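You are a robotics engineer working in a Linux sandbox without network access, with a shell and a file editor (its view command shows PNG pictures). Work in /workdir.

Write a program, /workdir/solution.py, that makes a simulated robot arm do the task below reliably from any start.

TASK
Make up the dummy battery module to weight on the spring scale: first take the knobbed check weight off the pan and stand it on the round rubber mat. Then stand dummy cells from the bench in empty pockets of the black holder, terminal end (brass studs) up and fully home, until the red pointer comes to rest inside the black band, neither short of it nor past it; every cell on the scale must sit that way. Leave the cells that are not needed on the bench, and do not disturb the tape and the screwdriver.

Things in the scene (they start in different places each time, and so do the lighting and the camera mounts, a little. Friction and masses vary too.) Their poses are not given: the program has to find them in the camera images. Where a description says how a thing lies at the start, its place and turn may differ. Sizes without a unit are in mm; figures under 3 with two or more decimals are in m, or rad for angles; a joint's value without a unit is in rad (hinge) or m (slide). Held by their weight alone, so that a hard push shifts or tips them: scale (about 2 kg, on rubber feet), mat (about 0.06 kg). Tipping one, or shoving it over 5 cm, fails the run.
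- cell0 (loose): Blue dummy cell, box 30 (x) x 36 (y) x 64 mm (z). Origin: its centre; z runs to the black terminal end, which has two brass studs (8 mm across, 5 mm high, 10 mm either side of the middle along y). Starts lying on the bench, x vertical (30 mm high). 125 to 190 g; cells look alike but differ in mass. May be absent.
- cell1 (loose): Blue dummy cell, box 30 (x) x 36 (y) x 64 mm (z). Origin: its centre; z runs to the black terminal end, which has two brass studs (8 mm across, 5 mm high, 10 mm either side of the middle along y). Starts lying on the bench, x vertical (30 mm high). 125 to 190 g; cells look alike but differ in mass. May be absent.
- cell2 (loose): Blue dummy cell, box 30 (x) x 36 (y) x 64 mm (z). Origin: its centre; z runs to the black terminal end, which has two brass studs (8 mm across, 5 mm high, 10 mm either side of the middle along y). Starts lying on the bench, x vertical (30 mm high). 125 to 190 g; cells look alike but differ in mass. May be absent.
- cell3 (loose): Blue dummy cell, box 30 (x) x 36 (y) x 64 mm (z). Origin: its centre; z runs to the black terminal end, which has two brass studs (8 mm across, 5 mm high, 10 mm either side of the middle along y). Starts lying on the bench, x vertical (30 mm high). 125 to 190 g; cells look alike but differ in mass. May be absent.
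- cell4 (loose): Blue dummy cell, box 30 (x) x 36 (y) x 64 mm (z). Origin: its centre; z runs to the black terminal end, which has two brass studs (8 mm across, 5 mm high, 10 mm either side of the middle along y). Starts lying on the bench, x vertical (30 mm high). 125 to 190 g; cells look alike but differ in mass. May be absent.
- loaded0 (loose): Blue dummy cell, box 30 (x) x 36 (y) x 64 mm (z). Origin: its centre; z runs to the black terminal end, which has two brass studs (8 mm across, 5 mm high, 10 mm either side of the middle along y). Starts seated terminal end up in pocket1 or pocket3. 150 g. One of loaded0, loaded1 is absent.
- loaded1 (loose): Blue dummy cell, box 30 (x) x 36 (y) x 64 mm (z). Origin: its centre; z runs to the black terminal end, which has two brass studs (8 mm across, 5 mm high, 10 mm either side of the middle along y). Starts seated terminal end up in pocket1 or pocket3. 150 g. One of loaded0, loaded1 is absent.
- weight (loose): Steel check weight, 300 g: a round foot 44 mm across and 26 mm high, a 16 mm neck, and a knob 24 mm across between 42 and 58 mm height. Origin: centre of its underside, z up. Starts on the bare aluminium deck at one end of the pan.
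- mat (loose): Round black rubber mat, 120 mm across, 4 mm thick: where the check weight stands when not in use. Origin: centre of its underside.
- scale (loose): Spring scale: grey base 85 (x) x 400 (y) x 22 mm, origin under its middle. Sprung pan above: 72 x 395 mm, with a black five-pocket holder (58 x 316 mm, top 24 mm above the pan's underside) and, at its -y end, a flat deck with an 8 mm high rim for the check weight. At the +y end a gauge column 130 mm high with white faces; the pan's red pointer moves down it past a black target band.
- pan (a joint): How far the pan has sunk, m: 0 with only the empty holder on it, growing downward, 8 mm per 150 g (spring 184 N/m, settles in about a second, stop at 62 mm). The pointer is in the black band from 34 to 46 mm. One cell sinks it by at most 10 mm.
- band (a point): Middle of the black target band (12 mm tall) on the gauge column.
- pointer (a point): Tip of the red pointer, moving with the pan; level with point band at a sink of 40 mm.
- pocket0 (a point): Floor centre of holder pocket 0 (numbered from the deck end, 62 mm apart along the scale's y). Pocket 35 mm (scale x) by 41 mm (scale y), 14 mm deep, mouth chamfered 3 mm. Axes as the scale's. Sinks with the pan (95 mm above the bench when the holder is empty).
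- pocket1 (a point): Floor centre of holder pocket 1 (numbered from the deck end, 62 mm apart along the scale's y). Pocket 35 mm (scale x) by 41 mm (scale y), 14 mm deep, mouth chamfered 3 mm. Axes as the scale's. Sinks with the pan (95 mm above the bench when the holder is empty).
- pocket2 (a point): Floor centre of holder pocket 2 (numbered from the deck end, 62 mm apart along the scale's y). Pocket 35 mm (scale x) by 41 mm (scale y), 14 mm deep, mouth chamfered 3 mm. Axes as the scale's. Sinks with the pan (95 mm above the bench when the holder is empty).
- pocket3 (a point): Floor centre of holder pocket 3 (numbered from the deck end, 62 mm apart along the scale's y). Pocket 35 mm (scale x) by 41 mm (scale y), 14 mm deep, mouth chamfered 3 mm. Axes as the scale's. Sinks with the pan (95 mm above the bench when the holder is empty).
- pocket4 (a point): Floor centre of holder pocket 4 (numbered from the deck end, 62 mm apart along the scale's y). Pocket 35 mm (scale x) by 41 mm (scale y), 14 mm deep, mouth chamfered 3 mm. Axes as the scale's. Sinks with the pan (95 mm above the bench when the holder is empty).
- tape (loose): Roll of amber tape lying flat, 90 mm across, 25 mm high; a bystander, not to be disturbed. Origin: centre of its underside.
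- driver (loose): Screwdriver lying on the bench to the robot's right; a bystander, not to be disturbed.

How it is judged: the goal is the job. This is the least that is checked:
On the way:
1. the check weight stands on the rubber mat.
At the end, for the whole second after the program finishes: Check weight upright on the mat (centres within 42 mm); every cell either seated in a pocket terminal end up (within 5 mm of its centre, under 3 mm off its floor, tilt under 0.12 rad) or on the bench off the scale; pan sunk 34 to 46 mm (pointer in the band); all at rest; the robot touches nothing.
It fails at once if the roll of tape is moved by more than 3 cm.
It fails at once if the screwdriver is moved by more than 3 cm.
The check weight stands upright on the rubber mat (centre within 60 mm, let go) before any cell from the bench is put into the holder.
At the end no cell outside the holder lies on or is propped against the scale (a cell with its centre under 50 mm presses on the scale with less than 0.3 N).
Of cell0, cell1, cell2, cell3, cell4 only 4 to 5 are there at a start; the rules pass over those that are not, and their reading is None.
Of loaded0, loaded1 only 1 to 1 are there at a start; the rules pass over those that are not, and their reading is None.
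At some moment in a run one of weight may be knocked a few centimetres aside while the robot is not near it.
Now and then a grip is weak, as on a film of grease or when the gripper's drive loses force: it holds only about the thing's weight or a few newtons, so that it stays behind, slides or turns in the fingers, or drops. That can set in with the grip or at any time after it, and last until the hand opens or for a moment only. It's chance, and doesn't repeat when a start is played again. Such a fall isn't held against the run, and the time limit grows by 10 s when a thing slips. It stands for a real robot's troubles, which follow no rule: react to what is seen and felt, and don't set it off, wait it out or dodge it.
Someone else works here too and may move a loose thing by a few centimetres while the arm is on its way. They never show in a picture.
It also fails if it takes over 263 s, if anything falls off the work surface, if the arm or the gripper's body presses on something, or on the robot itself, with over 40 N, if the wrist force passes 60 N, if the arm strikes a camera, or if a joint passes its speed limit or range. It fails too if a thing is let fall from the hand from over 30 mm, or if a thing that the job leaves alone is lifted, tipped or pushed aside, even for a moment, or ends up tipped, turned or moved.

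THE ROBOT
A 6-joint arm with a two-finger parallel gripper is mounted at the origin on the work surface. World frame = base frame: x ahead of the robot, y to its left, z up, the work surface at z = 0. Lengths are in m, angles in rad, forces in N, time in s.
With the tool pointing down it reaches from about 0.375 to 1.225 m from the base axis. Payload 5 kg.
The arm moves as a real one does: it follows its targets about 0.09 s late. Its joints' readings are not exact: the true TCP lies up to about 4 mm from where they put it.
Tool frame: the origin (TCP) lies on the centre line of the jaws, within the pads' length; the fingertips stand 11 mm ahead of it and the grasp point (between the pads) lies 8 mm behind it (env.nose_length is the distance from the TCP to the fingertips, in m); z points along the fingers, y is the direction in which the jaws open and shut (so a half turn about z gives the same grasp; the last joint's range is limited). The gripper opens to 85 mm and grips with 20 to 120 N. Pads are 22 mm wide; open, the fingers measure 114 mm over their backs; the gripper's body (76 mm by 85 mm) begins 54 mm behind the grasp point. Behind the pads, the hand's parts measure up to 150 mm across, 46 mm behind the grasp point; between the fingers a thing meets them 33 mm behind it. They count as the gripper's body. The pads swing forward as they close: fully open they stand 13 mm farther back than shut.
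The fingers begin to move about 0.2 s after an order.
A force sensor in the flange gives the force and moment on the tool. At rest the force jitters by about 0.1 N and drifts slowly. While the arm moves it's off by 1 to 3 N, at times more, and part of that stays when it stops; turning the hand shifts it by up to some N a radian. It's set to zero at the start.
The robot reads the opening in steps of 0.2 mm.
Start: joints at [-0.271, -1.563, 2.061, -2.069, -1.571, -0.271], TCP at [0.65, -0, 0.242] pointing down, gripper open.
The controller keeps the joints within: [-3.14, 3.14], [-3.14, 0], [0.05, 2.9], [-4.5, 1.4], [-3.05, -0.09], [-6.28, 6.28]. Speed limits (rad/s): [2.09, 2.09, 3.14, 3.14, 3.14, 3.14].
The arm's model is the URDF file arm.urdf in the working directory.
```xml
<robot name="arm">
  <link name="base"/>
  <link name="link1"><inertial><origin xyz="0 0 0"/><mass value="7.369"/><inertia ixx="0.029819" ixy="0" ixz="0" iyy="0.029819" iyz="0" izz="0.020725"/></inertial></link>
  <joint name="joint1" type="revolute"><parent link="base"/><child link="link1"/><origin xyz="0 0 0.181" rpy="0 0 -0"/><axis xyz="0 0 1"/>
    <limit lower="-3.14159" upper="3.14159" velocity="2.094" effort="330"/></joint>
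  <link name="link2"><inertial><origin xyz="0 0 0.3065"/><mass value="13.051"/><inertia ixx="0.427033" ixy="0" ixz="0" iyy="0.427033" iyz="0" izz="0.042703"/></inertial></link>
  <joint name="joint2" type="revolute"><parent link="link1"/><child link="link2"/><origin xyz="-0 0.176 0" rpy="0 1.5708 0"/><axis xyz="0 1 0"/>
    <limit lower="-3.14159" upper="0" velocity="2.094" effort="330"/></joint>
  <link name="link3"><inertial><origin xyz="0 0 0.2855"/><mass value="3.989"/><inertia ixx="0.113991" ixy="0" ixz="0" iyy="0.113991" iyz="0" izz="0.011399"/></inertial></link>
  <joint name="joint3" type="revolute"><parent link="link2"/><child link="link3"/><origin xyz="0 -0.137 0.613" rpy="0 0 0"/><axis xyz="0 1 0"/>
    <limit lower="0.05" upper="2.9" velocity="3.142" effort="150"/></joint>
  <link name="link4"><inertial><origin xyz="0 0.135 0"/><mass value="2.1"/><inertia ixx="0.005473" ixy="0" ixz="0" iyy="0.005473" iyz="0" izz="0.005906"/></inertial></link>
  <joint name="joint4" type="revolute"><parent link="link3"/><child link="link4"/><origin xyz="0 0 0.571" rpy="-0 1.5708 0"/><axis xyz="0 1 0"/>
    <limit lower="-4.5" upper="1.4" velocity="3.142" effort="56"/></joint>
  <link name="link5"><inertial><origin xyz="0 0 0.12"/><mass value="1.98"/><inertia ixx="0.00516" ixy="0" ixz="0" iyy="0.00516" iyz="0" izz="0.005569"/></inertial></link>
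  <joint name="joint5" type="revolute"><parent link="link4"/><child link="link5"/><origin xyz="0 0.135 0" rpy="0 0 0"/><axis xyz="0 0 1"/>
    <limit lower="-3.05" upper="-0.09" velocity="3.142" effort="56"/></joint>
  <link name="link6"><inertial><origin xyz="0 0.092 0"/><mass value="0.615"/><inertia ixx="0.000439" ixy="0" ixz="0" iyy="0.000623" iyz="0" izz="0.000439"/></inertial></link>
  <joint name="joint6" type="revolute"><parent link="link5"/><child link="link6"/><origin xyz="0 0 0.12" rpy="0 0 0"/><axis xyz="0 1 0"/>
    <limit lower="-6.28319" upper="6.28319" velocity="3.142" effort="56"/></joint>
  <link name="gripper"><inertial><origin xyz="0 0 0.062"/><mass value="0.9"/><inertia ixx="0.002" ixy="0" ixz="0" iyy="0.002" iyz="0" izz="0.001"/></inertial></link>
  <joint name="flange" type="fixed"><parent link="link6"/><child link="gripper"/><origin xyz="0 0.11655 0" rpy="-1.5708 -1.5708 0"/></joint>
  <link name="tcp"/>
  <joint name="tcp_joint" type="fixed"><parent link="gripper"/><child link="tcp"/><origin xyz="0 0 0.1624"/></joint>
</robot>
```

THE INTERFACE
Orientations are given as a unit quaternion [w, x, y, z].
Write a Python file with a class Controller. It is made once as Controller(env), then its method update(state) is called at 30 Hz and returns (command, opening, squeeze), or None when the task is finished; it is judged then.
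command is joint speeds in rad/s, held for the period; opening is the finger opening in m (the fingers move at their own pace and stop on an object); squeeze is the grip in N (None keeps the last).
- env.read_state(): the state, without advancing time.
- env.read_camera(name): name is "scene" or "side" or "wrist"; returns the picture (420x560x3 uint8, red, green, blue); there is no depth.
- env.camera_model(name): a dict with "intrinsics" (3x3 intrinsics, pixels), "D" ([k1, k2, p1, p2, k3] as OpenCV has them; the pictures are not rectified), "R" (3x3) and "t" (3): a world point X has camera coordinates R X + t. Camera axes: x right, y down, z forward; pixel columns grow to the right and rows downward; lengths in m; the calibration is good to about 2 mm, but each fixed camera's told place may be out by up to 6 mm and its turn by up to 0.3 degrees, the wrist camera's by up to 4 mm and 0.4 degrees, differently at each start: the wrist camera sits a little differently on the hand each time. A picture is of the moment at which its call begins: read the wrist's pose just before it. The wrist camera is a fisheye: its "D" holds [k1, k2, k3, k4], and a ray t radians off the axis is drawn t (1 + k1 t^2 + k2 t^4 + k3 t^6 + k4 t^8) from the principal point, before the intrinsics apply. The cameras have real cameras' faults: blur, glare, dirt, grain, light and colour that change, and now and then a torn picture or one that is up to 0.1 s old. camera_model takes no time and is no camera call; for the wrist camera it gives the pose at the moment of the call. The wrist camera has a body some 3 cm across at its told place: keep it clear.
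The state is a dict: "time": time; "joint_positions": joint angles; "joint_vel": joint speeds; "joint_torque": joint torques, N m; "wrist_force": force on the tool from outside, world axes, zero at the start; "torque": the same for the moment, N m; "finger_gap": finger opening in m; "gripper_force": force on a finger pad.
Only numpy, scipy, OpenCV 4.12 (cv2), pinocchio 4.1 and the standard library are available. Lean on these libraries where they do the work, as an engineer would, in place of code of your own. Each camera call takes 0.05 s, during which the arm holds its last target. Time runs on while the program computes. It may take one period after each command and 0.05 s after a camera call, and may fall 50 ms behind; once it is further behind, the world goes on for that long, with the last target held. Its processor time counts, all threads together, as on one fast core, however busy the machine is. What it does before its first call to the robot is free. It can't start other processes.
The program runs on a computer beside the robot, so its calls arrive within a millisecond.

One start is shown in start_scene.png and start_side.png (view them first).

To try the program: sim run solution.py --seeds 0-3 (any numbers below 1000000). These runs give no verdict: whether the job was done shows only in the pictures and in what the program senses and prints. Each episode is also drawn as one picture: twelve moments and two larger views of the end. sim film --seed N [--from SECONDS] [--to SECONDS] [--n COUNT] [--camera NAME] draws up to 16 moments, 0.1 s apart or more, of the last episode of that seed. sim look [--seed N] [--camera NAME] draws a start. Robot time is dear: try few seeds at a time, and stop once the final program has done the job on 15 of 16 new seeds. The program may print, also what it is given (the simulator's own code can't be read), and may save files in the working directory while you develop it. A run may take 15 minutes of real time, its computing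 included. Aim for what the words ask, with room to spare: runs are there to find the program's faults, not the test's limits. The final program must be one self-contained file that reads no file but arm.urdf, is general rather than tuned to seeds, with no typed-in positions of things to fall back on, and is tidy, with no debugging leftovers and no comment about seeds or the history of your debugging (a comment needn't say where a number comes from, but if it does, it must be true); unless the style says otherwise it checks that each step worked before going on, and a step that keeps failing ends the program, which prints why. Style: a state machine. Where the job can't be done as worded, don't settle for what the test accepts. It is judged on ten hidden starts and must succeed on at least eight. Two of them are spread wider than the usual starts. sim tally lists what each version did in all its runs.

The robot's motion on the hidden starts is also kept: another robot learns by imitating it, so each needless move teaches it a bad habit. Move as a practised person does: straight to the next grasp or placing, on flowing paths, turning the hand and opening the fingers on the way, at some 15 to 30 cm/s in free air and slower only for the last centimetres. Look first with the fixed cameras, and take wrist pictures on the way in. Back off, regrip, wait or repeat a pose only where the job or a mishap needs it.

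```bash
cd /workdir; ls -la; sim --help; cat arm.urdf | head -5; nproc; python3 -V
```

View /workdir/start_scene.png

View /workdir/start_side.png

```text
total 528
drwxr-xr-x  3 agent agent   4096 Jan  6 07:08 .
drwxr-xr-x 23 root  root    4096 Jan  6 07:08 ..
-rw-r--r--  1 agent agent   2861 Jan  1  1970 arm.urdf
drwxr-xr-x  2 agent agent   4096 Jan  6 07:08 pics
-rw-r--r--  1 agent agent 304141 Jan  1  1970 start_scene.png
-rw-r--r--  1 agent agent 215582 Jan  1  1970 start_side.png
usage: sim [-h] {run,look,film,tally} ...

positional arguments:
  {run,look,film,tally}

options:
  -h, --help            show this help message and exit
<robot name="arm">
  <link name="base"/>
  <link name="link1"><inertial><origin xyz="0 0 0"/><mass value="7.369"/><inertia ixx="0.029819" ixy="0" ixz="0" iyy="0.029819" iyz="0" izz="0.020725"/></inertial></link>
  <joint name="joint1" type="revolute"><parent link="base"/><child link="link1"/><origin xyz="0 0 0.181" rpy="0 0 -0"/><axis xyz="0 0 1"/>
    <limit lower="-3.14159" upper="3.14159" velocity="2.094" effort="330"/></joint>
4
Python 3.13.15
```

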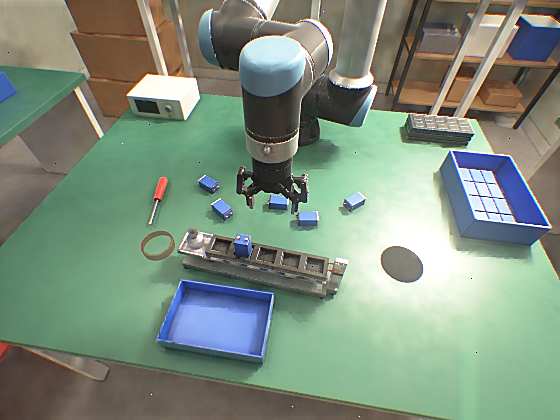

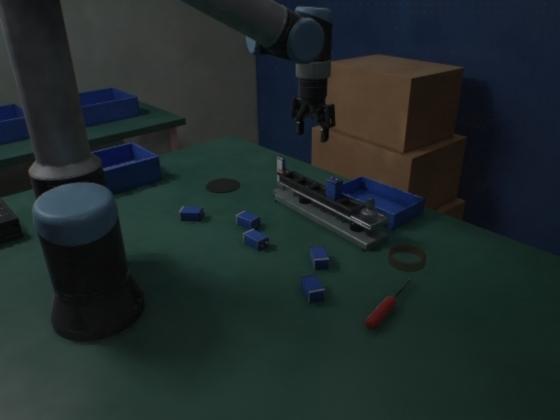

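```bash
cd /workdir; sim run --help; sim look --help; sim film --help; sim tally; ls pics; python3 -c "import matplotlib; print('mpl')"; pip list 2>/dev/null
```

```text
usage: sim run [-h] [--seeds SEEDS] [--film] program

positional arguments:
  program

options:
  -h, --help     show this help message and exit
  --seeds SEEDS
  --film
usage: sim look [-h] [--seed SEED] [--camera CAMERA]

options:
  -h, --help       show this help message and exit
  --seed SEED
  --camera CAMERA
usage: sim film [-h] [--seed SEED] [--from START] [--to STOP] [--n N]
                [--camera CAMERA]

options:
  -h, --help       show this help message and exit
  --seed SEED
  --from START
  --to STOP
  --n N
  --camera CAMERA
no runs yet
Traceback (most recent call last):
  File "<string>", line 1, in <module>
    import matplotlib; print('mpl')
    ^^^^^^^^^^^^^^^^^
ModuleNotFoundError: No module named 'matplotlib'
```

```bash
cd /workdir; for s in 0 1 2 3 4 5; do sim look --seed $s; done; sim look --seed 0 --camera wrist; ls pics
```

```text
picture: /workdir/pics/look_1.png
picture: /workdir/pics/look_2.png
picture: /workdir/pics/look_3.png
picture: /workdir/pics/look_4.png
picture: /workdir/pics/look_5.png
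picture: /workdir/pics/look_6.png
picture: /workdir/pics/look_7.png
look_1.png
look_2.png
look_3.png
look_4.png
look_5.png
look_6.png
look_7.png
```

```bash
cd /workdir; python3 -c "
import cv2,numpy as np
I=[cv2.imread(f'pics/look_{i}.png') for i in range(1,8)]
print([i.shape for i in I])
cv2.imwrite('m.png',np.vstack([np.hstack(I[0:3]),np.hstack(I[3:6])]))"
```

View /workdir/m.png

View /workdir/pics/look_7.png

```text
[(420, 560, 3), (420, 560, 3), (420, 560, 3), (420, 560, 3), (420, 560, 3), (420, 560, 3), (420, 560, 3)]
```

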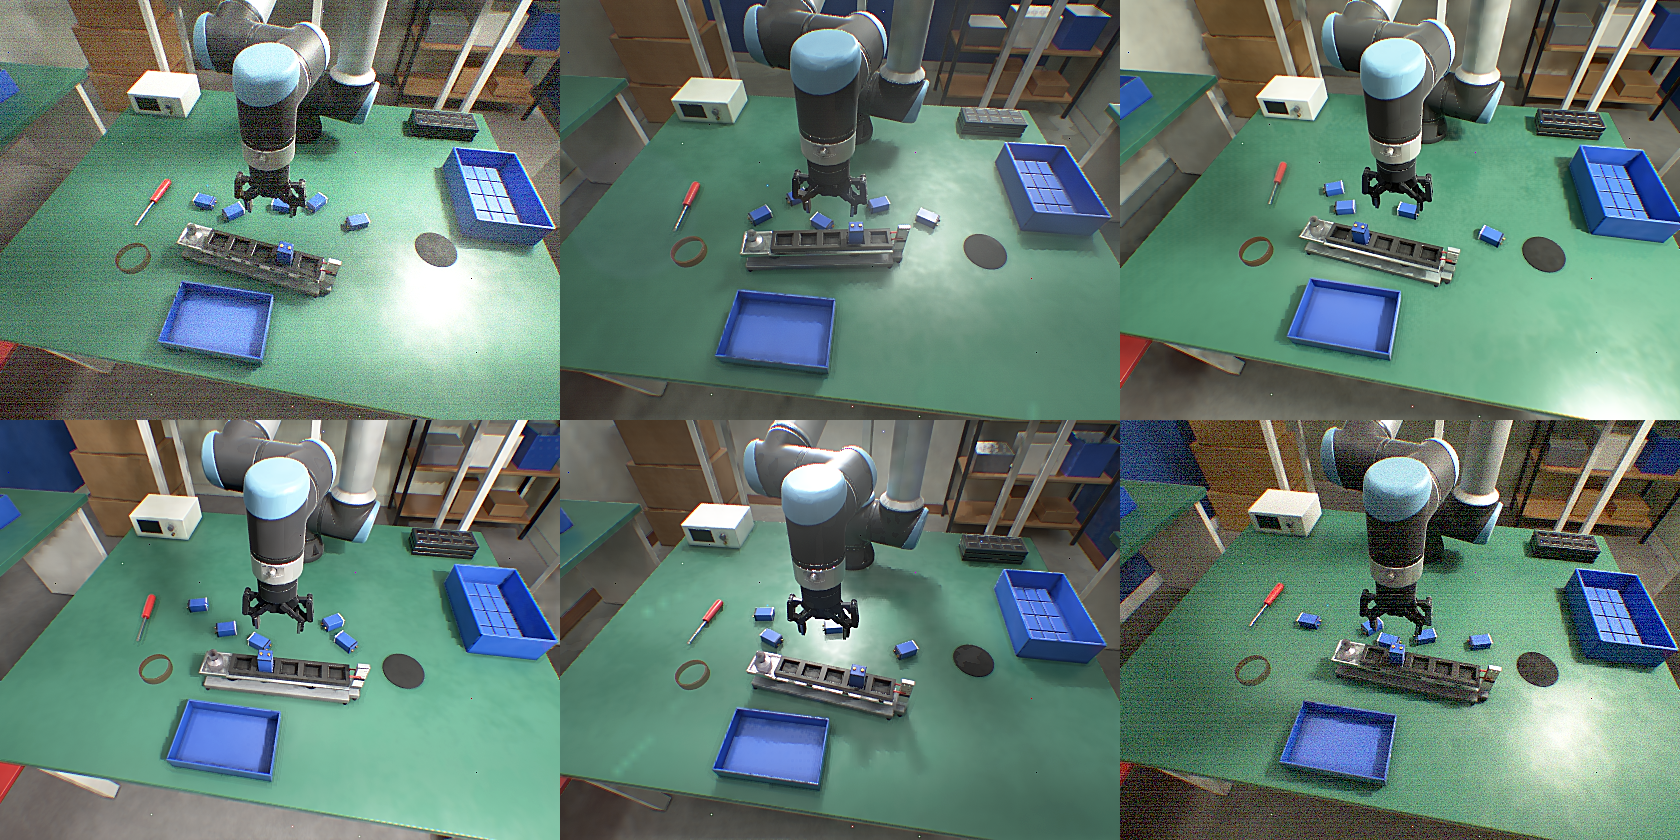

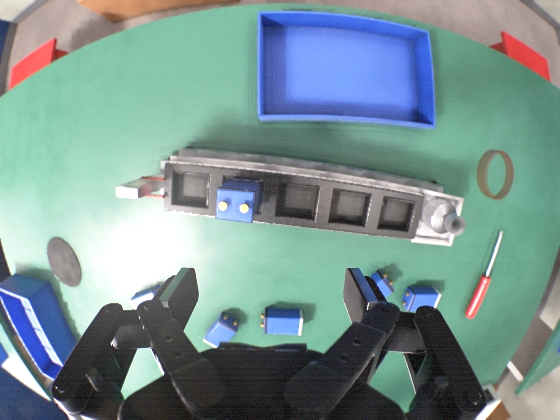

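```bash
cd /workdir; mkdir -p data; cat > probe0.py <<'E'
import numpy as np, pickle, os, glob, time
class Controller:
    def __init__(s, env):
        s.env=env
    def update(s, st):
        e=s.env; d={'st':st,'nose':e.nose_length}
        for n in ('scene','side','wrist'):
            d[n]=(e.camera_model(n),[e.read_camera(n) for _ in range(3)])
        k=len(glob.glob('data/start*.pkl'))
        pickle.dump(d,open('data/start%d_%d.pkl'%(k,os.getpid()),'wb'))
        np.set_printoptions(precision=4,suppress=True)
        if k<1: print(st, e.nose_length, [a for a in dir(e) if a[0]!='_'])
        for n in ('scene','side','wrist'):
            m=d[n][0]; R=np.array(m['R']); print(n,-R.T@np.array(m['t']),R[2],np.array(m['intrinsics']).ravel()[[0,2,4,5]],m['D'])
        return None
E
time sim run probe0.py --seeds 0-5; ls data pics
```

```text
seed 0: ran (1.75 s)
  peaks (forces smoothed over 0.04 s; joint_speed as a share of its limit): {'wrist_N': 0.02, 'joint_speed': 0.0}
  printed:
    {'time': 0.0, 'joint_positions': array([-0.271 , -1.5633,  2.0612, -2.0688, -1.5708, -0.271 ]), 'joint_vel': array([ 0.0005, -0.0003, -0.0009, -0.0002, -0.0008,  0.0001]), 'joint_torque': array([  0.0079, -42.0885, -41.3945,  -4.1136,  -0.0021,   0.0039]), 'wrist_force': array([0., 0., 0.]), 'torque': array([-0.0001, -0.0007,  0.0004]), 'gripper_force': 0.0, 'finger_gap': 0.085386} 0.011 ['MotionError', 'camera_model', 'nose_length', 'read_camera', 'read_state']
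    scene [1.0381 0.0763 0.7505] [-0.6228 -0.092  -0.7769] [290.6556 279.5    290.6556 209.5   ] [ 0.001  -0.0002  0.      0.      0.    ]
    side [-0.2248 -0.8632  0.6299] [ 0.5935  0.6764 -0.4361] [467.8012 279.5    467.8012 209.5   ] [0. 0. 0. 0. 0.]
    wrist [ 0.7225 -0.0081  0.3742] [-0.29    0.0003 -0.957 ] [262.4125 282.23   262.465  219.7445] [-0.0225  0.001  -0.0017 -0.    ]
seed 1: ran (1.75 s)
  peaks (forces smoothed over 0.04 s; joint_speed as a share of its limit): {'wrist_N': 0.02, 'joint_speed': 0.0}
  printed:
    scene [1.0409 0.0549 0.7121] [-0.6442 -0.0578 -0.7627] [290.6556 279.5    290.6556 209.5   ] [ 0.001  -0.0002  0.      0.      0.    ]
    side [-0.2252 -0.8488  0.6443] [ 0.5898  0.6724 -0.4472] [467.8012 279.5    467.8012 209.5   ] [0. 0. 0. 0. 0.]
    wrist [ 0.7225 -0.0081  0.3742] [-0.29    0.0003 -0.957 ] [262.4125 282.23   262.465  219.7445] [-0.0225  0.001  -0.0017 -0.    ]
seed 2: ran (1.75 s)
  peaks (forces smoothed over 0.04 s; joint_speed as a share of its limit): {'wrist_N': 0.02, 'joint_speed': 0.0}
  printed:
    scene [1.0574 0.0825 0.7363] [-0.6291 -0.1154 -0.7687] [290.6556 279.5    290.6556 209.5   ] [ 0.001  -0.0002  0.      0.      0.    ]
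    side [-0.229  -0.8449  0.6661] [ 0.6004  0.6554 -0.4583] [467.8012 279.5    467.8012 209.5   ] [0. 0. 0. 0. 0.]
    wrist [ 0.7225 -0.0081  0.3742] [-0.29    0.0003 -0.957 ] [262.4125 282.23   262.465  219.7445] [-0.0225  0.001  -0.0017 -0.    ]
seed 3: ran (1.75 s)
  peaks (forces smoothed over 0.04 s; joint_speed as a share of its limit): {'wrist_N': 0.02, 'joint_speed': 0.0}
  printed:
    scene [1.0567 0.067  0.7375] [-0.6292 -0.0961 -0.7713] [290.6556 279.5    290.6556 209.5   ] [ 0.001  -0.0002  0.      0.      0.    ]
    side [-0.2452 -0.8393  0.6306] [ 0.6081  0.665  -0.4335] [467.8012 279.5    467.8012 209.5   ] [0. 0. 0. 0. 0.]
    wrist [ 0.7225 -0.0081  0.3742] [-0.29    0.0003 -0.957 ] [262.4125 282.23   262.465  219.7445] [-0.0225  0.001  -0.0017 -0.    ]
seed 4: ran (1.75 s)
  peaks (forces smoothed over 0.04 s; joint_speed as a share of its limit): {'wrist_N': 0.02, 'joint_speed': 0.0}
  printed:
    scene [1.0542 0.0921 0.7372] [-0.653  -0.0917 -0.7518] [290.6556 279.5    290.6556 209.5   ] [ 0.001  -0.0002  0.      0.      0.    ]
    side [-0.2096 -0.876   0.6588] [ 0.5642  0.6893 -0.4545] [467.8012 279.5    467.8012 209.5   ] [0. 0. 0. 0. 0.]
    wrist [ 0.7225 -0.0081  0.3742] [-0.29    0.0003 -0.957 ] [262.4125 282.23   262.465  219.7445] [-0.0225  0.001  -0.0017 -0.    ]
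seed 5: ran (1.75 s)
  peaks (forces smoothed over 0.04 s; joint_speed as a share of its limit): {'wrist_N': 0.02, 'joint_speed': 0.0}
  printed:
    scene [1.0445 0.0641 0.7364] [-0.6274 -0.0903 -0.7734] [290.6556 279.5    290.6556 209.5   ] [ 0.001  -0.0002  0.      0.      0.    ]
    side [-0.2422 -0.8522  0.6497] [ 0.5998  0.6746 -0.4304] [467.8012 279.5    467.8012 209.5   ] [0. 0. 0. 0. 0.]
    wrist [ 0.7225 -0.0081  0.3742] [-0.29    0.0003 -0.957 ] [262.4125 282.23   262.465  219.7445] [-0.0225  0.001  -0.0017 -0.    ]
6 run
data:
start0_1333.pkl
start1_1332.pkl
start2_1330.pkl
start3_1331.pkl
start4_3186.pkl
start5_3183.pkl

pics:
look_1.png
look_2.png
look_3.png
look_4.png
look_5.png
look_6.png
look_7.png

real	0m9.559s
user	0m0.025s
sys	0m0.009s
```

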